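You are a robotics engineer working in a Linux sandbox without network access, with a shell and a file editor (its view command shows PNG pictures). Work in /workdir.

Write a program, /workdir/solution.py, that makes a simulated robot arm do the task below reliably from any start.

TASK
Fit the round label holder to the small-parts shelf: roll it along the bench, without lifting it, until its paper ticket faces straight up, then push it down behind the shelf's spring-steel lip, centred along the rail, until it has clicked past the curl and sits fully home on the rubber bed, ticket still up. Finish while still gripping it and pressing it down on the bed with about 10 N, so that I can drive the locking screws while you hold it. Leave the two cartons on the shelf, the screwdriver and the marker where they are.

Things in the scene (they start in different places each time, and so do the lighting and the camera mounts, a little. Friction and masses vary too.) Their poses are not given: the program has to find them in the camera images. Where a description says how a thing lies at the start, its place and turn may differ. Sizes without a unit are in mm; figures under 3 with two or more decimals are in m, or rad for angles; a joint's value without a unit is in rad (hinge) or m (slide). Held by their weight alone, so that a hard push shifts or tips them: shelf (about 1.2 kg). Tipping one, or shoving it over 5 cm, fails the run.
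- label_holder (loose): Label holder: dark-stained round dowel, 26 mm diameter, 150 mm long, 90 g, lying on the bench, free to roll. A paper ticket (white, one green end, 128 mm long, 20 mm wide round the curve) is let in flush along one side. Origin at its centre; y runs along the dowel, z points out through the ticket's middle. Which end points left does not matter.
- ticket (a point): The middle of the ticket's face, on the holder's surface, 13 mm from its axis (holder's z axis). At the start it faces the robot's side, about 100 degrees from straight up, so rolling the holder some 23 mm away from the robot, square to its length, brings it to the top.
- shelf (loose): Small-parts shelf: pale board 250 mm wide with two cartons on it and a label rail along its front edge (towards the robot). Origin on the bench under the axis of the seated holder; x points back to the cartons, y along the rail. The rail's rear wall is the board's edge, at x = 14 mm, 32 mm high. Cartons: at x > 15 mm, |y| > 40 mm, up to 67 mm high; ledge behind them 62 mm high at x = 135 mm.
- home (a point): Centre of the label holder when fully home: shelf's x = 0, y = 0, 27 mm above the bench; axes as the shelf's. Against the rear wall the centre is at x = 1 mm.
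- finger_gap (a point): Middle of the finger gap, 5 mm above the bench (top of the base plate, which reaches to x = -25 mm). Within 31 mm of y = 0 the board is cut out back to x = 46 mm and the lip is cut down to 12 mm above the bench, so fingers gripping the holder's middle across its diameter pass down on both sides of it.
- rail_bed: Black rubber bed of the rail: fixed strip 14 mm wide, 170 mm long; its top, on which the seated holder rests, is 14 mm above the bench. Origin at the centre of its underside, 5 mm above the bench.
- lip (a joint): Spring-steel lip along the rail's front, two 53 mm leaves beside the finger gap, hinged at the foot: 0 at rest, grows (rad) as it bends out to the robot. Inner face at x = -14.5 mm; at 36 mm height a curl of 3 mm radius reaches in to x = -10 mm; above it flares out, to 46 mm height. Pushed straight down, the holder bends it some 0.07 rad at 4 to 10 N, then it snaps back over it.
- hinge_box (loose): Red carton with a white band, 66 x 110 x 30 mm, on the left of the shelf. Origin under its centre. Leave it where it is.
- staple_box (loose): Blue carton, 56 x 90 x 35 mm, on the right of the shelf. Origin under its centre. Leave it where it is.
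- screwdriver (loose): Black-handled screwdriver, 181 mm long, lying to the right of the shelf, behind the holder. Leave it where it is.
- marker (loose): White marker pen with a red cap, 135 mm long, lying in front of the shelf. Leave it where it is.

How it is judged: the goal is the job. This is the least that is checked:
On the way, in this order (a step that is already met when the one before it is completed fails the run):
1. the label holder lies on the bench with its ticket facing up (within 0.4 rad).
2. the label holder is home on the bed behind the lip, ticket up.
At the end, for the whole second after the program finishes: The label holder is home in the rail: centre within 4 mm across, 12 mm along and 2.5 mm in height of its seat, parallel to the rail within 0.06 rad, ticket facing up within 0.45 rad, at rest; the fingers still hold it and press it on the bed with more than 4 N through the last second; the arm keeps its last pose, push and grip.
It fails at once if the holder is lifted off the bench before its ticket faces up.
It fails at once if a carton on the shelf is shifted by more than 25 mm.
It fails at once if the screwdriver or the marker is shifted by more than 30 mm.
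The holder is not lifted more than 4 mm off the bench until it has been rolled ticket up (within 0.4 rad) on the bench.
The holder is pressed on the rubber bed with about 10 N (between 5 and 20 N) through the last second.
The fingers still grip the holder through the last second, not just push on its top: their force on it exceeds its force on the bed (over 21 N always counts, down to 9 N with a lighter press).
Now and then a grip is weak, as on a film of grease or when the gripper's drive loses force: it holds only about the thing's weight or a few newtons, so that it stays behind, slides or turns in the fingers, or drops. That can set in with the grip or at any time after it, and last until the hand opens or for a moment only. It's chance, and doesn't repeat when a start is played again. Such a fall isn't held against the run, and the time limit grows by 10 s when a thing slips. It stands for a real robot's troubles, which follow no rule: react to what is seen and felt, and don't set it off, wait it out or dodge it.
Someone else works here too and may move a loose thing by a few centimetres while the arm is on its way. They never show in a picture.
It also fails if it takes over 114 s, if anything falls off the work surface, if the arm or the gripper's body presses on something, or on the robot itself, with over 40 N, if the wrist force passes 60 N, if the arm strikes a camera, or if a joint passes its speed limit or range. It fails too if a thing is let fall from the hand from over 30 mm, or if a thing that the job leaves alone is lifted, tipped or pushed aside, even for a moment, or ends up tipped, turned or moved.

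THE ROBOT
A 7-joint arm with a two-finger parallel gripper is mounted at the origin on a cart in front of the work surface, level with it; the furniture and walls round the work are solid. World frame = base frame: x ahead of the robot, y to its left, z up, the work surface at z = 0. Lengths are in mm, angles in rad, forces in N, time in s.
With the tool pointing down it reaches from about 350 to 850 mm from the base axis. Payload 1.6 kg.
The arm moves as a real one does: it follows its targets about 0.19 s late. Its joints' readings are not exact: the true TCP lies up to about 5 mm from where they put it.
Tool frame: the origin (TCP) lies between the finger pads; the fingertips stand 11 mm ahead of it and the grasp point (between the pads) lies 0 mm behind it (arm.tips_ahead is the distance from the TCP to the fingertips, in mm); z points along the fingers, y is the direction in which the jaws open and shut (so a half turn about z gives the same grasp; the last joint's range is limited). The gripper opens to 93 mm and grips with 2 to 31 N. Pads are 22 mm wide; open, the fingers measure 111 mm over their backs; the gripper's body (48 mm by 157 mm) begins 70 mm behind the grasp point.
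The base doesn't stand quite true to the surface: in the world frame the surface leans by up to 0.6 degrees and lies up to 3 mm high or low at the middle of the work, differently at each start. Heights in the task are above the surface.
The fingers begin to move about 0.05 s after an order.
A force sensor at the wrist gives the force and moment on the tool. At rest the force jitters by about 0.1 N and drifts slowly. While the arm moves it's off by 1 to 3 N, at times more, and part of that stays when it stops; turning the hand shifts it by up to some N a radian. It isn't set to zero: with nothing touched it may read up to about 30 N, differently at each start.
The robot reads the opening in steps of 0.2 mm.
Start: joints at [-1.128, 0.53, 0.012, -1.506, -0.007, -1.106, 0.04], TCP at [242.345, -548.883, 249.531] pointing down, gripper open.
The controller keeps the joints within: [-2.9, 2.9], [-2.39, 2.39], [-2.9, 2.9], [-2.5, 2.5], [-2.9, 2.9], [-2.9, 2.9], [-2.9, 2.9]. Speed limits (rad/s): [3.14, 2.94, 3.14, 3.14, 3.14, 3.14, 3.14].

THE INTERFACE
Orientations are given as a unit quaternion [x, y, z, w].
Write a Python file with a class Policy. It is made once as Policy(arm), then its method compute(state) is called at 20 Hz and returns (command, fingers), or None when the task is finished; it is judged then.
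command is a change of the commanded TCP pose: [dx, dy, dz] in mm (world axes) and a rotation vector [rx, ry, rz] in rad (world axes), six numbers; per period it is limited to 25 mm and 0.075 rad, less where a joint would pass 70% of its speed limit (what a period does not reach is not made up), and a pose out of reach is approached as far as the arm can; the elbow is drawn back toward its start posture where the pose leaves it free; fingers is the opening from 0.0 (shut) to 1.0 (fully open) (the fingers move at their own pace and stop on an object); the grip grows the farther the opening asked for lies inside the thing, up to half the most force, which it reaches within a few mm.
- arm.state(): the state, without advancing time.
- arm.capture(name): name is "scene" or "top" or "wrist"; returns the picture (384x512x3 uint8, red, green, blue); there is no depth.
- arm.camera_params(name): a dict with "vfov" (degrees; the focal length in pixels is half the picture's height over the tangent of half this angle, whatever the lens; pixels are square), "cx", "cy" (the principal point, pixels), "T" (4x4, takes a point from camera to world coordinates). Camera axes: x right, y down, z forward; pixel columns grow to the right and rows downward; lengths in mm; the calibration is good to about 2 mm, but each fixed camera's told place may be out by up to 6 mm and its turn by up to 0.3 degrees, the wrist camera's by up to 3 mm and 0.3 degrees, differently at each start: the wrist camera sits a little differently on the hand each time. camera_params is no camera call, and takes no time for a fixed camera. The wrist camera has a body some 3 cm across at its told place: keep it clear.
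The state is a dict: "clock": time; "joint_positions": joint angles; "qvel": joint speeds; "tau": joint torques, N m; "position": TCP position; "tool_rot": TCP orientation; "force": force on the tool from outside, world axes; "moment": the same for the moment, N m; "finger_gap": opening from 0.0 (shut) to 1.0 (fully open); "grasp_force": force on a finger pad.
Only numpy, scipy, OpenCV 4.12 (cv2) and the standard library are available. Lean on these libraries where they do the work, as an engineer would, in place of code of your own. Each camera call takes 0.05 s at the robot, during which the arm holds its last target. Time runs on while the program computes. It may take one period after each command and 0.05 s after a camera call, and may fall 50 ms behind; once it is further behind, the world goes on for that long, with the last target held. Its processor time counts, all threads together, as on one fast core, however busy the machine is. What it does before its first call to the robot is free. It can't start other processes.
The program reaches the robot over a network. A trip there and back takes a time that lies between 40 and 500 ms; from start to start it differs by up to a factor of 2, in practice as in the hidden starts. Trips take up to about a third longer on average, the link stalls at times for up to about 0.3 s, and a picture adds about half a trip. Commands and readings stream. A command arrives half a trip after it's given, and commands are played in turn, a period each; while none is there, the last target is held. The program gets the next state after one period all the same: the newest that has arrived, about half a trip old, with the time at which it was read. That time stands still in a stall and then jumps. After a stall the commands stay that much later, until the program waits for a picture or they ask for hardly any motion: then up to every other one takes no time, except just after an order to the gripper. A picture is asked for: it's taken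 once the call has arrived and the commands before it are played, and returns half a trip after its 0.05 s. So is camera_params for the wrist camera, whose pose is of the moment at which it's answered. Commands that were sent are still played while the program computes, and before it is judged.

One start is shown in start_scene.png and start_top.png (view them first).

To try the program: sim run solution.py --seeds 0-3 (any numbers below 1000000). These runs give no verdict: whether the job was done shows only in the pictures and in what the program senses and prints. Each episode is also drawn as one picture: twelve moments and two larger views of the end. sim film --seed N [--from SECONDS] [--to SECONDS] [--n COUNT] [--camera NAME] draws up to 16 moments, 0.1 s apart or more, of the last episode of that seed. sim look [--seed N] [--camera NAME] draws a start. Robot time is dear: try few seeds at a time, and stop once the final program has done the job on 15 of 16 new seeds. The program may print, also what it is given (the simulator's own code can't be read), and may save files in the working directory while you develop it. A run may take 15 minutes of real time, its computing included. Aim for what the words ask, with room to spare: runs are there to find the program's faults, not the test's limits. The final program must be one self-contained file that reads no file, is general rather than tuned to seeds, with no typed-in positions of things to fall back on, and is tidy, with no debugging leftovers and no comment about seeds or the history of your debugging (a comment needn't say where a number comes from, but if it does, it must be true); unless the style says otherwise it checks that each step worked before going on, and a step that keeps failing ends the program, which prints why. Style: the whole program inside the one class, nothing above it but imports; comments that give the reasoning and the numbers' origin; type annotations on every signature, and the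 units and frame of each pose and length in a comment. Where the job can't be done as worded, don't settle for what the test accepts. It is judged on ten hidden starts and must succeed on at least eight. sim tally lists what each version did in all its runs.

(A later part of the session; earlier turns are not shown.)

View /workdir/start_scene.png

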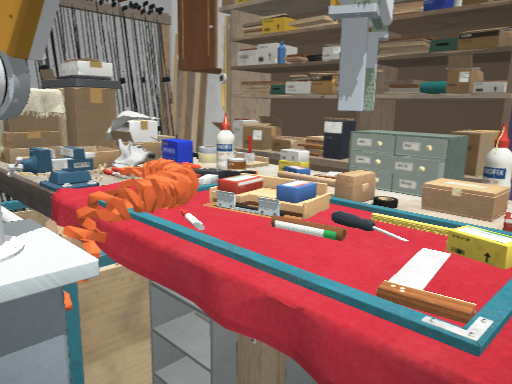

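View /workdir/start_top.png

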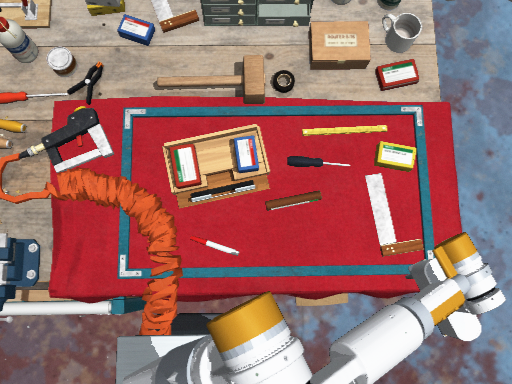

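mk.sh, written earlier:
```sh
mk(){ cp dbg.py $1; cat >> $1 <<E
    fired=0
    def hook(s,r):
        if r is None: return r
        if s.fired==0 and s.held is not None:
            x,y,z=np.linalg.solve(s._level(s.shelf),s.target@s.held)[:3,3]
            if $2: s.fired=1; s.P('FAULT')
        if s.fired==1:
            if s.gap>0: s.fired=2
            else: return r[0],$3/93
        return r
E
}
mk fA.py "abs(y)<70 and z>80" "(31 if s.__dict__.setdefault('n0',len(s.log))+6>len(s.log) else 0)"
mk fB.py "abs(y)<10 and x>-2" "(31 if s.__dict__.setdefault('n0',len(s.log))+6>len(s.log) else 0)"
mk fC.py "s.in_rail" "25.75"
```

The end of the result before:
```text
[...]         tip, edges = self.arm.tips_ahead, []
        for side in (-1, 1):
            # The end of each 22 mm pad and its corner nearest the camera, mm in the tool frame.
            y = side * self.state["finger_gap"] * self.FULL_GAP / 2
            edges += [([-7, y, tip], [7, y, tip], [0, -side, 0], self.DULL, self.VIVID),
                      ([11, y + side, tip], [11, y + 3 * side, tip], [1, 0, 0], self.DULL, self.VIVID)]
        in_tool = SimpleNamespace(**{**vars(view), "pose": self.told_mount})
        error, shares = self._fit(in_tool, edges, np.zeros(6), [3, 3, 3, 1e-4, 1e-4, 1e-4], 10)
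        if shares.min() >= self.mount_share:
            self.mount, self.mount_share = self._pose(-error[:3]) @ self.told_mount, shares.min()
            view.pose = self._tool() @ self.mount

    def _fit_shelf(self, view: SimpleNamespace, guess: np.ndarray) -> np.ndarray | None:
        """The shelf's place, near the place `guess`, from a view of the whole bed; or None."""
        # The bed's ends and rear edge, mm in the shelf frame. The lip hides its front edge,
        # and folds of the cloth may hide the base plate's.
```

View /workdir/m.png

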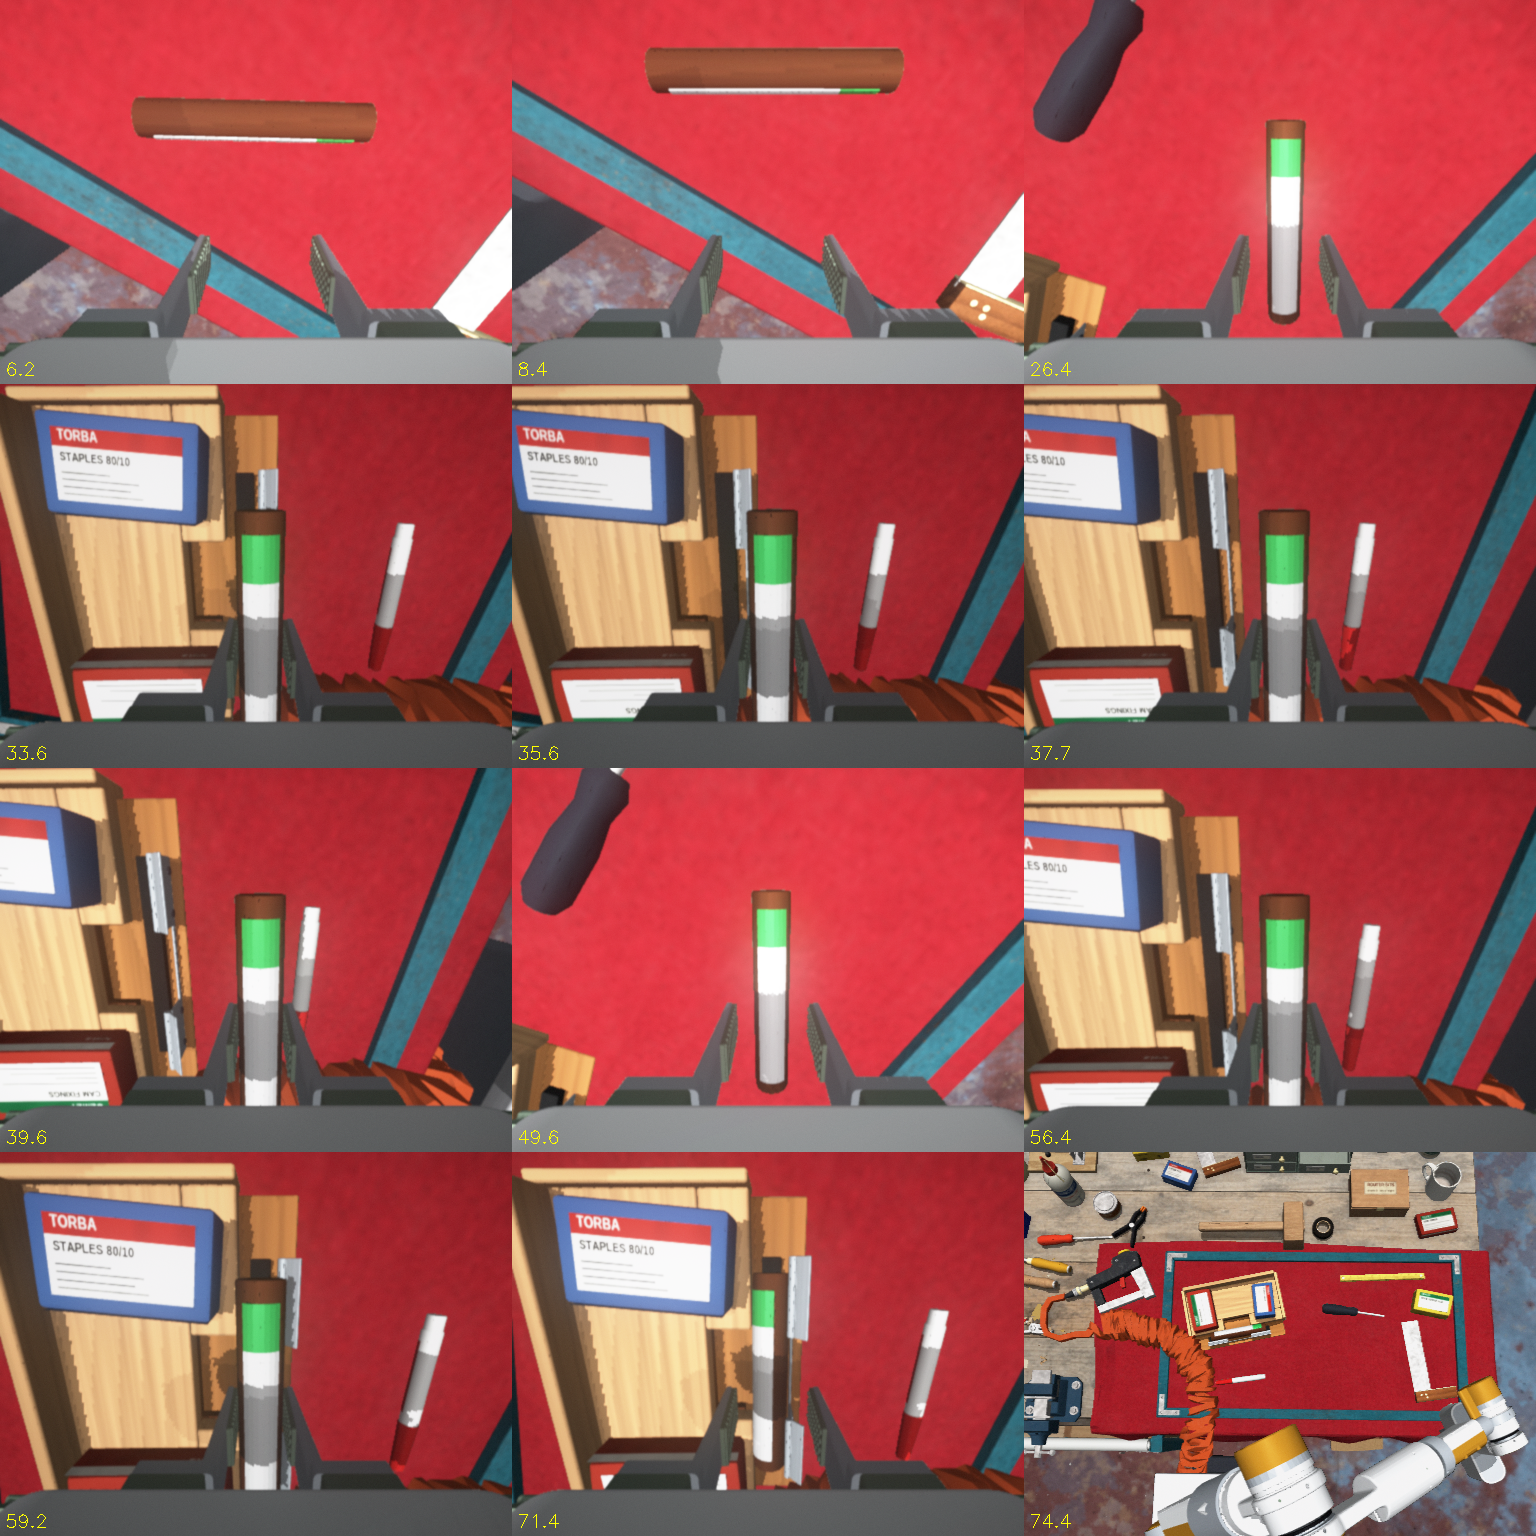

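```bash
cd /workdir; python3 - <<'E'
from ed import edit
edit([
("CLOTH, WOOD, PAPER, BLACK, DOWEL, NOT_PAPER, DULL, VIVID = range(8)","CLOTH, WOOD, PAPER, BLACK, DOWEL, NOT_CLOTH, NOT_PAPER, DULL, VIVID = range(9)"),
("wood | paper, ~paper, sat < 115, sat >= 115])","wood | paper, ~cloth, ~paper,\n                            sat < 115, sat >= 115])"),
("(hue < 3))","(hue < 2))"),("(hue > 4) & (hue < 27)","(hue > 2) & (hue < 27)"),
("self.DOWEL, self.CLOTH))","self.NOT_CLOTH, self.CLOTH))"),
("self._search(view, self.HOLDER_PLAN, middle, 450, 0.0, np.pi / 2)","self._search_holder(view, middle, 450)"),
("self._search(view, self.HOLDER_PLAN, self.holder[:3], 90, 0.0, np.pi / 2)","self._search_holder(view, self.holder[:3], 90)"),
("""                yaw: float, swing: float) -> np.ndarray | None:
        \"\"\"The level place that best matches `plan`, or None if none is good.""","""                swing: float, least: float) -> np.ndarray | None:
        \"\"\"The level place that best matches `plan`, or None if none scores over `least`."""),
("and within `swing` rad of `yaw`.","and turned by at most `swing` rad."),
("best, place = 0.55, None  # true matches score 0.8 and more, even partly hidden","best, place = least, None"),
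("in yaw + np.arange(","in np.arange("),
("    def _search_shelf(",'''    def _search_holder(self, view: SimpleNamespace, middle: np.ndarray,
                       reach: float) -> np.ndarray | None:
        """The holder's rough place on the cloth, within `reach` mm of `middle` (mm, world)."""
        # Lying clear it scores 0.95 and more; other tools on the cloth stay well below 0.8.
        return self._search(view, self.HOLDER_PLAN, middle, reach, np.pi / 2, 0.8)

    def _search_shelf('''),
("""        # Its rail faces the robot, so 0.7 rad each way is ample.
        place = self._search(view, self.SHELF_PLAN, middle, reach, 0.0, 0.7)""","""        # Its rail faces the robot, so 0.7 rad each way is ample. The hand may hide much of it.
        place = self._search(view, self.SHELF_PLAN, middle, reach, 0.7, 0.55)"""),
("""        for _ in range(4):
            yield from self._move(self._over_rail(self.STAND_OFF_X""","""        for _ in range(6):
            yield from self._move(self._over_rail(self.STAND_OFF_X"""),
("""            seen = self._search_shelf(view, self.shelf[:3] + [0, 0, self.RADIUS], 110)
""","""            # The bed's top is about as high as the holder's axis was on the bench.
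            seen = self._search_shelf(view, np.r_[self.shelf[:2], self.holder[2]], 110)
"""),
("> 20  # mm, as for the holder","> 12  # mm: a finger may hide the bed"),
("""[9, 9, 5, 0.1, 1e-4, 1e-4], 8)
        return place if shares.min() > 0.5 else None""","""[9, 9, 4, 0.1, 1e-4, 1e-4], 14)
        # The far end gives only the height, which stays as guessed if that end is hidden.
        return place if min(shares[0], shares[2]) > 0.5 else None"""),
("self._touch(7.0, 1.5, 4.0)","self._touch(10.0, 1.5, 4.0)"),
("shares[:2].max() < 0.3","shares[:2].max() < 0.25"),
("The holder's place if it is home or lies on the curl, else None.","The holder's place if it is home, lies on the curl or is wedged between; else None."),
(("            # The hand may hide the half at +y;","    def _ticket_angle"),'''            # The hand may hide the half at +y. The rests are 11.6 mm apart, so 8 mm
            # round each leaves no height out.
            if shares[0] > 0.5 and (shares[2:] > 0.3).any() and abs(place[2] - guess[2]) < 8:
                place[2] = np.clip(place[2], self.shelf[2] + self.HOME_Z, self.shelf[2] + self.PERCH[2])
                return place
        return None

'''),
])
E
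cat > t4.py <<'E'
from off import *
import glob,sys
class Q(Policy):
    def _fit(s,*a):
        r=super()._fit(*a); s.sh=r[1].round(1); s.last=r[0].copy(); return r
_m=cv2.minMaxLoc; S=[]
def mm(a): r=_m(a); S.append(r[1]); return r
cv2.minMaxLoc=mm
def sc(): m=max(S); S.clear(); return '%.2f'%m
for f in sys.argv[1:] or sorted(glob.glob('d/r*.pkl')):
    print(f); pics=pickle.load(open(f,'rb'))[1][:14]
    for p in pics:
        s=Q(A(p)); v=s._wrist_view(); T=s._tool()
        if p[2]['vfov']<50:
            m=np.array([520,-170,13.]); print(' top',s._search_shelf(v,m,450),sc(),s._search_holder(v,m,450),sc()); continue
        s.shelf=p[4]
        rel=np.linalg.solve(s._level(s.shelf),T)[:3,3]
        if np.hypot(*rel[:2])<15:
            if rel[2]<45 or s.state['finger_gap']>.35:
                r=s._find_in_rail(v); print(' ',p[0],'rail',r is not None,np.linalg.solve(s._level(s.shelf),s._pose(s.last))[:3,3],s.last[5].round(2),s.sh)
            else: print(' ',p[0],'check',s._check_shelf(v),s.sh)
        elif s.state['finger_gap']<.35:
            g=s._place(T@np.linalg.inv(s._hand(s._pose([0,0,3])))); r=s._fit_holder(v,g,[3,3,4,.02,.1]); print(' ',p[0],'hold',None if r is None else r-g,s.sh)
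            g=s._search_shelf(v,np.r_[s.shelf[:2],p[5][2]],110); print('      shelf',sc(),None if g is None else s._fit_shelf(v,g),s.sh)
        else:
            g=s._search_holder(v,p[5][:3],90); print(' ',p[0],'bench',sc(),None if g is None else s._fit_holder(v,g,[9,9,3,.2,.002]),s.sh)
E
python3 t4.py
```

```text
d/r2088583.pkl
 top [ 520.   -182.      0.      0.08    0.      0.  ] 0.97 [ 448.    -287.      13.       0.349    0.       0.   ] 0.99
  6.7 bench 0.97 [ 455.277 -274.157   13.631    0.314   -0.      -1.687] [1. 1. 1. 1.]
  18.4 bench 0.95 [ 468.157 -270.052   13.409    0.316    0.      -0.877] [0.8 1.  1.  1. ]
  29.8 bench 0.95 [ 478.561 -266.475   11.072    0.315    0.001   -0.008] [1. 1. 1. 1.]
  36.4 hold [ 0.23   0.015 -1.728 -0.003 -0.015 -0.002] [0.6 0.7 1.  0. ]
      shelf 0.86 [ 522.304 -181.674   -2.777    0.101   -0.       0.   ] [1. 1. 1.]
  39.4 check True [1. 1. 1.]
  48.4 rail True [ 0.3    1.749 27.755] 0.08 [1.  0.  0.9 0.9]
  52.6 rail True [ 0.299  1.356 28.298] 0.08 [1. 1. 1. 1.]
  58.3 rail True [ 0.3    1.282 27.747] -0.12 [1.  0.  0.5 0.9]
  60.9 rail True [ 0.3    1.274 27.801] -0.12 [1.  0.  0.5 0.9]
d/r48088524.pkl
 top [529.   -92.     0.     0.02   0.     0.  ] 0.97 [ 460.    -338.      13.       0.229    0.       0.   ] 0.99
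  6.3 bench 0.99 [ 453.718 -337.547   12.824    0.21     0.      -1.657] [1. 1. 1. 1.]
  16.6 bench 0.96 [ 466.121 -335.767   12.434    0.218    0.      -0.887] [0.8 1.  1.  1. ]
  27.7 bench 0.98 [ 477.47  -334.152   12.212    0.212    0.001   -0.027] [1. 1. 1. 1.]
  35.0 hold [ 0.189 -0.282 -2.168 -0.001 -0.004 -0.022] [0.7 0.7 1.  0. ]
      shelf 0.89 [526.387 -94.45    0.391  -0.019   0.     -0.   ] [1. 1. 1.]
  38.6 rail True [ 2.798  1.881 38.111] 0.9 [0.8 1.  1. ]
  48.1 rail True [ 0.3    1.135 27.092] 0.61 [1.  0.  0.9]
  51.2 rail True [ 0.3    0.99  27.479] 0.62 [1. 1. 1.]
  58.7 rail True [ 0.299  1.275 25.22 ] 0.33 [1.  0.  0.9 0.9]
  61.7 rail True [ 0.265  1.075 27.44 ] 0.34 [1. 1. 1. 1.]
  69.1 rail True [ 0.3    1.107 26.032] 0.02 [1.  0.  0.9 0.9]
  71.6 rail True [ 0.3    1.115 26.035] 0.02 [1.  0.  0.9 0.9]
d/r882560894.pkl
 top [ 517.   -134.      0.     -0.04    0.      0.  ] 0.97 [ 466.    -404.      13.      -0.011    0.       0.   ] 1.00
  6.1 bench 1.00 [ 474.015 -416.893    9.826   -0.027    0.      -1.687] [1. 1. 1. 1.]
  16.7 bench 0.95 [ 488.062 -416.326    8.81    -0.022    0.      -0.862] [0.9 1.  1.  1. ]
  27.6 bench 0.98 [ 498.459 -418.156    9.12    -0.025    0.001   -0.122] [1. 1. 1. 1.]
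  39.9 bench 1.00 [ 499.886 -417.547    8.702   -0.025    0.001    0.003] [1. 1. 1. 1.]
  47.9 hold [ 0.133 -0.671 -1.657 -0.     0.016 -0.012] [0.7 0.7 1.  0. ]
      shelf 0.89 [ 511.424 -138.11    -3.736   -0.076    0.       0.   ] [1. 1. 1.]
  50.9 check True [1. 1. 1.]
  59.7 rail True [ 0.3    1.264 26.901] -0.03 [1.  0.  0.7 0.9]
  62.4 rail True [ 0.3    1.187 27.165] -0.03 [1.  0.  0.7 0.9]
  64.8 rail True [ 0.3    1.239 26.943] -0.03 [1.  0.  0.7 0.9]
d/r882560908.pkl
 top [541.  -98.    0.   -0.1   0.    0. ] 0.95 [ 394.    -374.      13.      -0.071    0.       0.   ] 0.99
  5.4 bench 1.00 [ 398.203 -376.598   14.308   -0.054    0.      -1.677] [1. 1. 1. 1.]
  15.0 bench 0.95 [ 409.533 -377.1     15.786   -0.054    0.      -0.882] [0.8 1.  1.  1. ]
  25.3 bench 0.97 [ 419.929 -378.972   15.399   -0.057    0.      -0.122] [1. 1. 1. 1.]
  32.5 hold [ 0.067 -0.489 -0.739  0.004 -0.001 -0.122] [0.7 0.7 1.  0. ]
      shelf 0.82 [547.491 -99.309  -1.975  -0.076  -0.     -0.   ] [0.8 0.8 1. ]
  35.0 check True [1. 1. 1.]
  42.8 rail True [ 0.3    1.456 27.772] -0.14 [1.  0.  0.5 0.8]
  45.1 rail True [ 0.3    1.442 27.879] -0.14 [1.  0.  0.5 0.8]
  47.3 rail True [ 0.3    1.447 27.839] -0.14 [1.  0.  0.5 0.8]
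d/r91088733.pkl
 top [532.  -56.    0.    0.2   0.    0. ] 0.96 [ 442.    -308.      13.       0.589    0.       0.   ] 0.98
  6.2 bench 0.99 [ 415.716 -324.177   14.2      0.566    0.      -1.612] [1. 1. 1. 1.]
  8.4 bench 0.99 [ 416.754 -321.937   13.491    0.568    0.      -1.702] [1. 1. 1. 1.]
  17.3 bench 0.96 [ 425.53  -316.771    9.684    0.57    -0.      -0.862] [0.8 1.  1.  1. ]
  26.4 bench 0.97 [ 435.294 -311.903    9.71     0.564    0.      -0.022] [1. 1. 1. 1.]
  33.6 hold None [0.6 0.1 0.  0. ]
      shelf 0.63 None [1.  0.  0.3]
  35.6 check False [0. 0. 0.]
  37.7 hold [ 0.129 -0.456 -0.189  0.006 -0.004 -0.022] [0.5 0.5 1.  0. ]
      shelf 0.93 [524.253 -57.647  -6.331   0.203  -0.     -0.   ] [1. 1. 1.]
  39.6 hold [ 0.211 -0.247 -0.713  0.003 -0.013 -0.022] [0.5 0.4 1.  0. ]
      shelf 0.84 [524.29  -57.831  -6.399   0.203  -0.     -0.   ] [0.6 0.6 1. ]
  49.6 bench 0.97 [ 435.924 -312.404   10.569    0.566   -0.      -0.027] [1. 1. 1. 1.]
  56.4 hold [ 0.039  0.355 -0.227  0.003 -0.002 -0.031] [0.6 0.6 1.  0. ]
      shelf 0.88 [524.419 -57.614  -6.586   0.203  -0.     -0.   ] [1. 1. 1.]
  59.2 check True [1. 1. 1.]
  71.4 rail True [ 0.302  0.329 32.81 ] 0.7 [1. 1. 1.]
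 top [823.   -83.     0.     0.02   0.     0.  ] 0.82 [625.    262.     13.      0.349   0.      0.   ] 0.88
d/r93088453.pkl
 top [553.   -59.     0.     0.02   0.     0.  ] 0.93 [ 487.    -221.      13.       0.769    0.       0.   ] 0.99
  6.9 bench 0.99 [ 483.775 -221.192   17.495    0.75     0.      -1.677] [1. 1. 1. 1.]
  17.6 bench 0.97 [ 492.568 -212.1     15.682    0.759    0.      -0.832] [0.8 1.  1.  1. ]
  29.1 bench 0.98 [ 500.724 -205.664   14.962    0.753    0.      -0.052] [1. 1. 1. 1.]
 top [553.   -59.     0.     0.02   0.     0.  ] 0.93 [ 490.    -152.      13.       0.469    0.       0.   ] 0.99
  43.4 bench 0.98 [ 487.638 -151.255   16.127    0.459    0.      -0.952] [1. 1. 1. 1.]
  55.7 bench 0.95 [ 499.274 -146.307   15.021    0.461    0.001    0.008] [1. 1. 1. 1.]
  61.8 hold [ 0.236 -0.89  -1.317 -0.     0.015 -0.002] [0.6 0.7 1.  0. ]
      shelf 0.88 [553.313 -59.35    0.497   0.04   -0.      0.   ] [1. 1. 1.]
  64.5 check True [1. 1. 1.]
  72.9 rail True [ 0.3    2.172 26.468] -0.0 [1.  0.  0.7 0.9]
  75.2 rail True [ 0.3    2.138 26.575] -0.01 [1.  0.  0.7 0.9]
```

```bash
cd /workdir; python3 - <<'E'
from ed import edit
edit([
(("    # thing's frame. The weights","    def __init__"),'''    # thing's frame. The weights add up to 1, the score of a perfect match. Brown ends tell
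    # the holder from pale tools; cloth on both sides tells the shelf from shadows on wood.
    HOLDER_PLAN = ((DOWEL, 0.36, -11, 11, -64, 64),
                   (WOOD, 0.12, -10, 10, 65, 74), (WOOD, 0.12, -10, 10, -74, -65),
                   (CLOTH, 0.12, 17, 26, -75, 75), (CLOTH, 0.12, -26, -17, -75, 75),
                   (CLOTH, 0.08, -13, 13, 79, 92), (CLOTH, 0.08, -13, 13, -92, -79))
    SHELF_PLAN = ((BLACK, 0.22, -4, 6, -66, 66),
                  (BLACK, 0.08, -4, 6, 68, 84), (BLACK, 0.08, -4, 6, -84, -68),
                  (WOOD, 0.05, -6, 10, 88, 110), (WOOD, 0.05, -6, 10, -110, -88),
                  (WOOD, 0.1, 8, 14, -84, 84), (WOOD, 0.1, 16, 100, -28, 28),
                  (CLOTH, 0.08, -38, -28, -125, 125),
                  (CLOTH, 0.12, 0, 110, 142, 154), (CLOTH, 0.12, 0, 110, -154, -142))

'''),
("# Lying clear it scores 0.95 and more; other tools on the cloth stay well below 0.8.","# The least score lies between the holder's and the other tools' in trial pictures."),
])
E
cat > t7.py <<'E'
from off import *
import glob
_m=cv2.minMaxLoc; S=[]
def mm(a): r=_m(a); S.append(r[1]); return r
cv2.minMaxLoc=mm
def sc(): m=max(S); S.clear(); return '%.2f'%m
for f in sorted(glob.glob('d/r*.pkl')):
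  for p in pickle.load(open(f,'rb'))[1][:14]:
    if p[2]['vfov']>50: continue
    s=Policy(A(p)); v=s._wrist_view(); m=np.array([520,-170,13.]); o=[]
    for fn,box in((s._search_holder,(-20,20,80)),(s._search_shelf,(-25,135,125))):
        g=fn(v,m,450); o+=[fn.__name__,sc()]
        if g is None: continue
        c=s._project(v,s._level(g),np.array([[box[0],-box[2],0],[box[1],-box[2],0],[box[1],box[2],0],[box[0],box[2],0]])).astype('i4')
        for k in v.masks: cv2.fillConvexPoly(k,c,0)
        fn(v,m,450); o+=['runner-up',sc()]
    print(*o)
E
python3 t7.py; python3 t4.py | grep -e bench -e shelf | cut -c1-120
```

```text
_search_holder 0.99 runner-up 0.79 _search_shelf 0.98 runner-up 0.71
_search_holder 0.99 runner-up 0.83 _search_shelf 0.98 runner-up 0.60
_search_holder 1.00 runner-up 0.83 _search_shelf 0.97 runner-up 0.63
_search_holder 0.99 runner-up 0.81 _search_shelf 0.96 runner-up 0.53
_search_holder 0.98 runner-up 0.82 _search_shelf 0.91 runner-up 0.62
_search_holder 0.82 runner-up 0.82 _search_shelf 0.62 runner-up 0.56
_search_holder 0.99 runner-up 0.81 _search_shelf 0.94 runner-up 0.53
_search_holder 0.98 runner-up 0.81 _search_shelf 0.94 runner-up 0.53
  6.7 bench 0.97 [ 455.277 -274.157   13.631    0.314   -0.      -1.687] [1. 1. 1. 1.]
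  18.4 bench 0.94 [ 468.132 -270.054   13.363    0.316    0.      -0.877] [0.8 1.  1.  1. ]
  29.8 bench 0.86 [ 478.561 -266.475   11.072    0.315    0.001   -0.008] [1. 1. 1. 1.]
      shelf 0.78 [ 522.304 -181.674   -2.777    0.101   -0.       0.   ] [1. 1. 1.]
  6.3 bench 0.99 [ 453.718 -337.547   12.824    0.21     0.      -1.657] [1. 1. 1. 1.]
  16.6 bench 0.94 [ 466.106 -335.754   12.4      0.218    0.      -0.887] [0.8 1.  1.  1. ]
  27.7 bench 0.86 [ 477.47  -334.152   12.212    0.212    0.001   -0.027] [1. 1. 1. 1.]
      shelf 0.74 [526.393 -94.452   0.384  -0.019   0.     -0.   ] [1. 1. 1.]
  6.1 bench 0.99 [ 474.015 -416.893    9.826   -0.027    0.      -1.687] [1. 1. 1. 1.]
  16.7 bench 0.95 [ 488.047 -416.311    8.765   -0.022    0.      -0.862] [0.9 1.  1.  1. ]
  27.6 bench 0.87 [ 498.459 -418.156    9.12    -0.025    0.001   -0.122] [1. 1. 1. 1.]
  39.9 bench 0.90 [ 499.886 -417.547    8.702   -0.025    0.001    0.003] [1. 1. 1. 1.]
      shelf 0.79 [ 511.417 -138.117   -3.727   -0.076    0.      -0.   ] [1. 1. 1.]
  5.4 bench 1.00 [ 398.203 -376.598   14.308   -0.054    0.      -1.677] [1. 1. 1. 1.]
  15.0 bench 0.95 [ 409.537 -377.088   15.797   -0.054    0.      -0.882] [0.8 1.  1.  1. ]
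  25.3 bench 0.86 [ 419.929 -378.972   15.399   -0.057    0.      -0.122] [1. 1. 1. 1.]
      shelf 0.70 [547.474 -99.322  -1.924  -0.076  -0.     -0.   ] [0.8 0.8 1. ]
  6.2 bench 0.99 [ 415.716 -324.177   14.2      0.566    0.      -1.612] [1. 1. 1. 1.]
  8.4 bench 0.99 [ 416.752 -321.934   13.492    0.568    0.      -1.702] [1. 1. 1. 1.]
  17.3 bench 0.95 [ 425.539 -316.768    9.701    0.569   -0.      -0.862] [0.8 1.  1.  1. ]
  26.4 bench 0.88 [ 435.294 -311.903    9.71     0.564    0.      -0.022] [1. 1. 1. 1.]
      shelf 0.55 None [0. 0. 0.]
      shelf 0.71 [524.253 -57.647  -6.331   0.203  -0.     -0.   ] [1. 1. 1.]
      shelf 0.64 [524.29  -57.831  -6.399   0.203  -0.     -0.   ] [0.6 0.6 1. ]
  49.6 bench 0.88 [ 435.924 -312.404   10.569    0.566   -0.      -0.027] [1. 1. 1. 1.]
      shelf 0.76 [524.419 -57.614  -6.586   0.203  -0.     -0.   ] [1. 1. 1.]
  6.9 bench 0.98 [ 483.775 -221.192   17.495    0.75     0.      -1.677] [1. 1. 1. 1.]
  17.6 bench 0.95 [ 492.574 -212.113   15.668    0.759    0.      -0.832] [0.8 1.  1.  1. ]
  29.1 bench 0.86 [ 500.724 -205.664   14.962    0.753    0.      -0.052] [1. 1. 1. 1.]
  43.4 bench 0.93 [ 487.637 -151.262   16.158    0.459    0.      -0.952] [1. 1. 1. 1.]
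  55.7 bench 0.85 [ 499.28  -146.306   15.056    0.461    0.001    0.008] [1. 1. 1. 1.]
      shelf 0.74 [553.318 -59.34    0.479   0.04   -0.      0.   ] [1. 1. 1.]
```

```bash
cd /workdir; python3 - <<'E'
from ed import edit
edit([
("""        shelf = self._search_shelf(view, middle, 450)
        holder = self._search_holder(view, middle, 450)
""","""        # In trial pictures the shelf scored over 0.9 against the clutter's 0.71, and the
        # holder 0.98 against 0.83.
        shelf = self._search_shelf(view, middle, 450, 0.75)
        holder = self._search_holder(view, middle, 450, 0.87)
"""),
("self._search_holder(view, self.holder[:3], 90)","self._search_holder(view, self.holder[:3], 90, 0.7)  # lenient: the fit checks it"),
("self.holder[2]], 110)","self.holder[2]], 110, 0.5)"),
("# The bed's top is about as high as the holder's axis was on the bench.","# The bed's top is about as high as the holder's axis was on the bench. The\n            # hand hides part of the shelf, so half the full score will do."),
(("    def _search_holder(","        return None if place is None else place - [0, 0"),'''    def _search_holder(self, view: SimpleNamespace, middle: np.ndarray, reach: float,
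                       least: float) -> np.ndarray | None:
        """The holder's rough place on the cloth, within `reach` mm of `middle` (mm, world)."""
        return self._search(view, self.HOLDER_PLAN, middle, reach, np.pi / 2, least)

    def _search_shelf(self, view: SimpleNamespace, middle: np.ndarray, reach: float,
                      least: float) -> np.ndarray | None:
        """The shelf's rough place, within `reach` mm of `middle` (mm, world, at the bed's top)."""
        # Its rail faces the robot, so 0.7 rad each way is ample.
        place = self._search(view, self.SHELF_PLAN, middle, reach, 0.7, least)
'''),
])
E
bash mk.sh; cat >> fD.py <<'E'
    def _survey(s):
        yield from super()._survey()
        s.shelf[:2]+=[38,15]
E
sim run fD.py --seeds 9 | grep -v -e _check -e _calib
```

```text
seed 9: ran (65.66 s, 2.39 s of it while the program computed)
  peaks (forces smoothed over 0.04 s; joint_speed as a share of its limit): {'wrist_N': 17.25, 'joint_speed': 0.33}; upsets: ['label_holder was moved 22 mm at 4.0 s']
  printed:
    d/r91012646.pkl
    6.5   _fit_holder [ 416.409 -321.986   13.085    0.566    0.      -0.   ] d [ 0.4 -0.9  0.1] [1. 1. 1. 1.]
    6.5   ticket -1.60
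    8.8   _fit_holder [ 416.056 -323.245   10.852    0.568    0.       0.   ] d [-0.4 -1.3 -2.2] [1. 1. 1. 1.]
    8.8   ticket -1.70
    13.2 touch True load 2.3 dz -0.23
    17.8   _fit_holder [ 425.513 -316.785    9.82     0.568   -0.       0.   ] d [ 0.1 -2.5 -1. ] [0.8 1.  1.  1. ]
    17.8   ticket -0.85
    21.1 touch True load 3.1 dz 0.58
    27.1   _fit_holder [ 435.421 -312.532   11.019    0.564    0.       0.   ] d [ 3.6 -4.7  1.2] [1. 1. 1. 1.]
    27.1   ticket -0.03
    34.3   _fit_shelf [531.409  36.774  -2.685  -0.712  -0.      0.   ] d [ 2.4 -5.1 -0.7] [0. 0. 0.]
    36.3   _fit_shelf [523.359 -57.315  -1.928   0.202   0.      0.   ] d [ 0.8 -4.2  0.1] [1. 0. 1.]
    38.4   _fit_shelf [524.332 -57.715  -6.218   0.202  -0.      0.   ] d [ 1.  -0.4 -4.2] [1. 1. 1.]
    38.4   _fit_holder [466.606 -68.725  85.742   0.204   0.005   0.   ] d [ 0.1  0.3 -0.3] [0.6 0.6 1.  0. ]
    38.4   ticket -0.04
    42.8 FAULT
    49.0 touch True load 5.9 dz -2.23
    49.7 press [ 4.025 -0.14   1.713] at [ 0.318  0.188 24.343] grip 1.9
    50.3   ticket 0.31
    50.3   _find_in_rail [524.06  -55.039  17.191   0.202   0.      0.279] d [-0.5  2.3 -3.6] [1.  0.  0.8 0.6]
    Attempt 1 failed at 51 s: the grip gives way under the push.
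    53.8   ticket 0.55
    53.8   _find_in_rail [523.992 -55.895  21.926   0.202   0.      0.518] d [-0.3  1.4  1.1] [1. 1. 1.]
    59.5 touch True load 7.4 dz 0.73
    60.3 press [-0.59   2.043 11.474] at [ 0.328 -0.006 27.716] grip 15.5
    61.0   ticket 0.11
    61.0   _find_in_rail [524.389 -56.84   20.194   0.202  -0.      0.109] d [-0.1  0.4 -0.6] [1.  0.  0.9 0.9]
    62.7 press [-0.624  1.789 10.445] at [ 0.143  0.046 27.686] grip 15.5
    63.2   ticket 0.11
    63.2   _find_in_rail [524.403 -56.827  20.238   0.202   0.      0.109] d [-0.1  0.4 -0.5] [1.  0.  0.9 0.9]
    Holder home, ticket +0.11 rad from up, held down with 10.7 N.
seed 9 drawn, picture: /workdir/pics/film_20_9.png
1 run
```

```bash
cd /workdir; grep -n -i -e dbg -e seed -e pickle -e lambda solution.py; python3 - <<'E'
import ast
t=ast.parse(open('/workdir/solution.py').read())
print([type(n).__name__ for n in t.body])
print('unannotated:',[f.name for f in ast.walk(t) if isinstance(f,ast.FunctionDef) and (f.returns is None or any(a.annotation is None and a.arg!='self' for a in f.args.args))])
E
sim run solution.py --seeds 200-207; python3 ends.py 200 201 202 203 204 205 206 207
```

View /workdir/m.png

```text
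['ImportFrom', 'ImportFrom', 'ImportFrom', 'ImportFrom', 'Import', 'Import', 'ImportFrom', 'ImportFrom', 'ImportFrom', 'ClassDef']
unannotated: []
seed 200: ran (52.63 s, 1.82 s of it while the program computed)
  peaks (forces smoothed over 0.04 s; joint_speed as a share of its limit): {'wrist_N': 12.95, 'joint_speed': 0.31}
  printed:
    Holder home, ticket +0.01 rad from up, held down with 9.6 N.
seed 201: stopped at 114.01 s: out of time (114.01 s, 3.67 s of it while the program computed)
  peaks (forces smoothed over 0.04 s; joint_speed as a share of its limit): {'wrist_N': 8.25, 'joint_speed': 0.3}
  printed:
    Attempt 1 failed at 33 s: the holder has slid or turned in the fingers.
    Attempt 2 failed at 49 s: the fingers got no firm grip on the holder.
    Attempt 3 failed at 70 s: the wrist camera cannot place the shelf.
    Attempt 4 failed at 100 s: the wrist camera cannot place the shelf.
seed 202: ran (45.36 s, 1.76 s of it while the program computed)
  peaks (forces smoothed over 0.04 s; joint_speed as a share of its limit): {'wrist_N': 13.94, 'joint_speed': 0.29}
  printed:
    Holder home, ticket -0.10 rad from up, held down with 10.5 N.
seed 203: stopped at 114.01 s: out of time (114.01 s, 3.38 s of it while the program computed)
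  peaks (forces smoothed over 0.04 s; joint_speed as a share of its limit): {'wrist_N': 13.74, 'joint_speed': 0.69}; upsets: ['label_holder was moved 23 mm at 4.0 s']
  printed:
    Attempt 1 failed at 45 s: the wrist camera cannot place the shelf.
    Attempt 2 failed at 79 s: the wrist camera cannot place the shelf.
seed 204: ran (47.99 s, 2.0 s of it while the program computed)
  peaks (forces smoothed over 0.04 s; joint_speed as a share of its limit): {'wrist_N': 14.24, 'joint_speed': 0.29}
  printed:
    Holder home, ticket -0.14 rad from up, held down with 10.8 N.
seed 205: ran (47.44 s, 2.31 s of it while the program computed)
  peaks (forces smoothed over 0.04 s; joint_speed as a share of its limit): {'wrist_N': 13.41, 'joint_speed': 0.3}; upsets: ['label_holder was moved 21 mm at 4.2 s']
  printed:
    Holder home, ticket -0.11 rad from up, held down with 11.1 N.
seed 206: ran (51.05 s, 2.18 s of it while the program computed)
  peaks (forces smoothed over 0.04 s; joint_speed as a share of its limit): {'wrist_N': 15.78, 'joint_speed': 0.31}; upsets: ['label_holder was moved 22 mm at 4.5 s']
  printed:
    Holder home, ticket -0.08 rad from up, held down with 10.3 N.
seed 207: ran (46.08 s, 2.09 s of it while the program computed)
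  peaks (forces smoothed over 0.04 s; joint_speed as a share of its limit): {'wrist_N': 15.07, 'joint_speed': 0.31}; upsets: ['label_holder was moved 16 mm at 3.4 s']
  printed:
    Holder home, ticket +0.04 rad from up, held down with 10.5 N.
seed 200 drawn, picture: /workdir/pics/film_28_200.png
seed 201 drawn, picture: /workdir/pics/film_28_201.png
seed 202 drawn, picture: /workdir/pics/film_28_202.png
seed 203 drawn, picture: /workdir/pics/film_28_203.png
seed 204 drawn, picture: /workdir/pics/film_28_204.png
seed 205 drawn, picture: /workdir/pics/film_28_205.png
seed 206 drawn, picture: /workdir/pics/film_28_206.png
seed 207 drawn, picture: /workdir/pics/film_28_207.png
8 run
```

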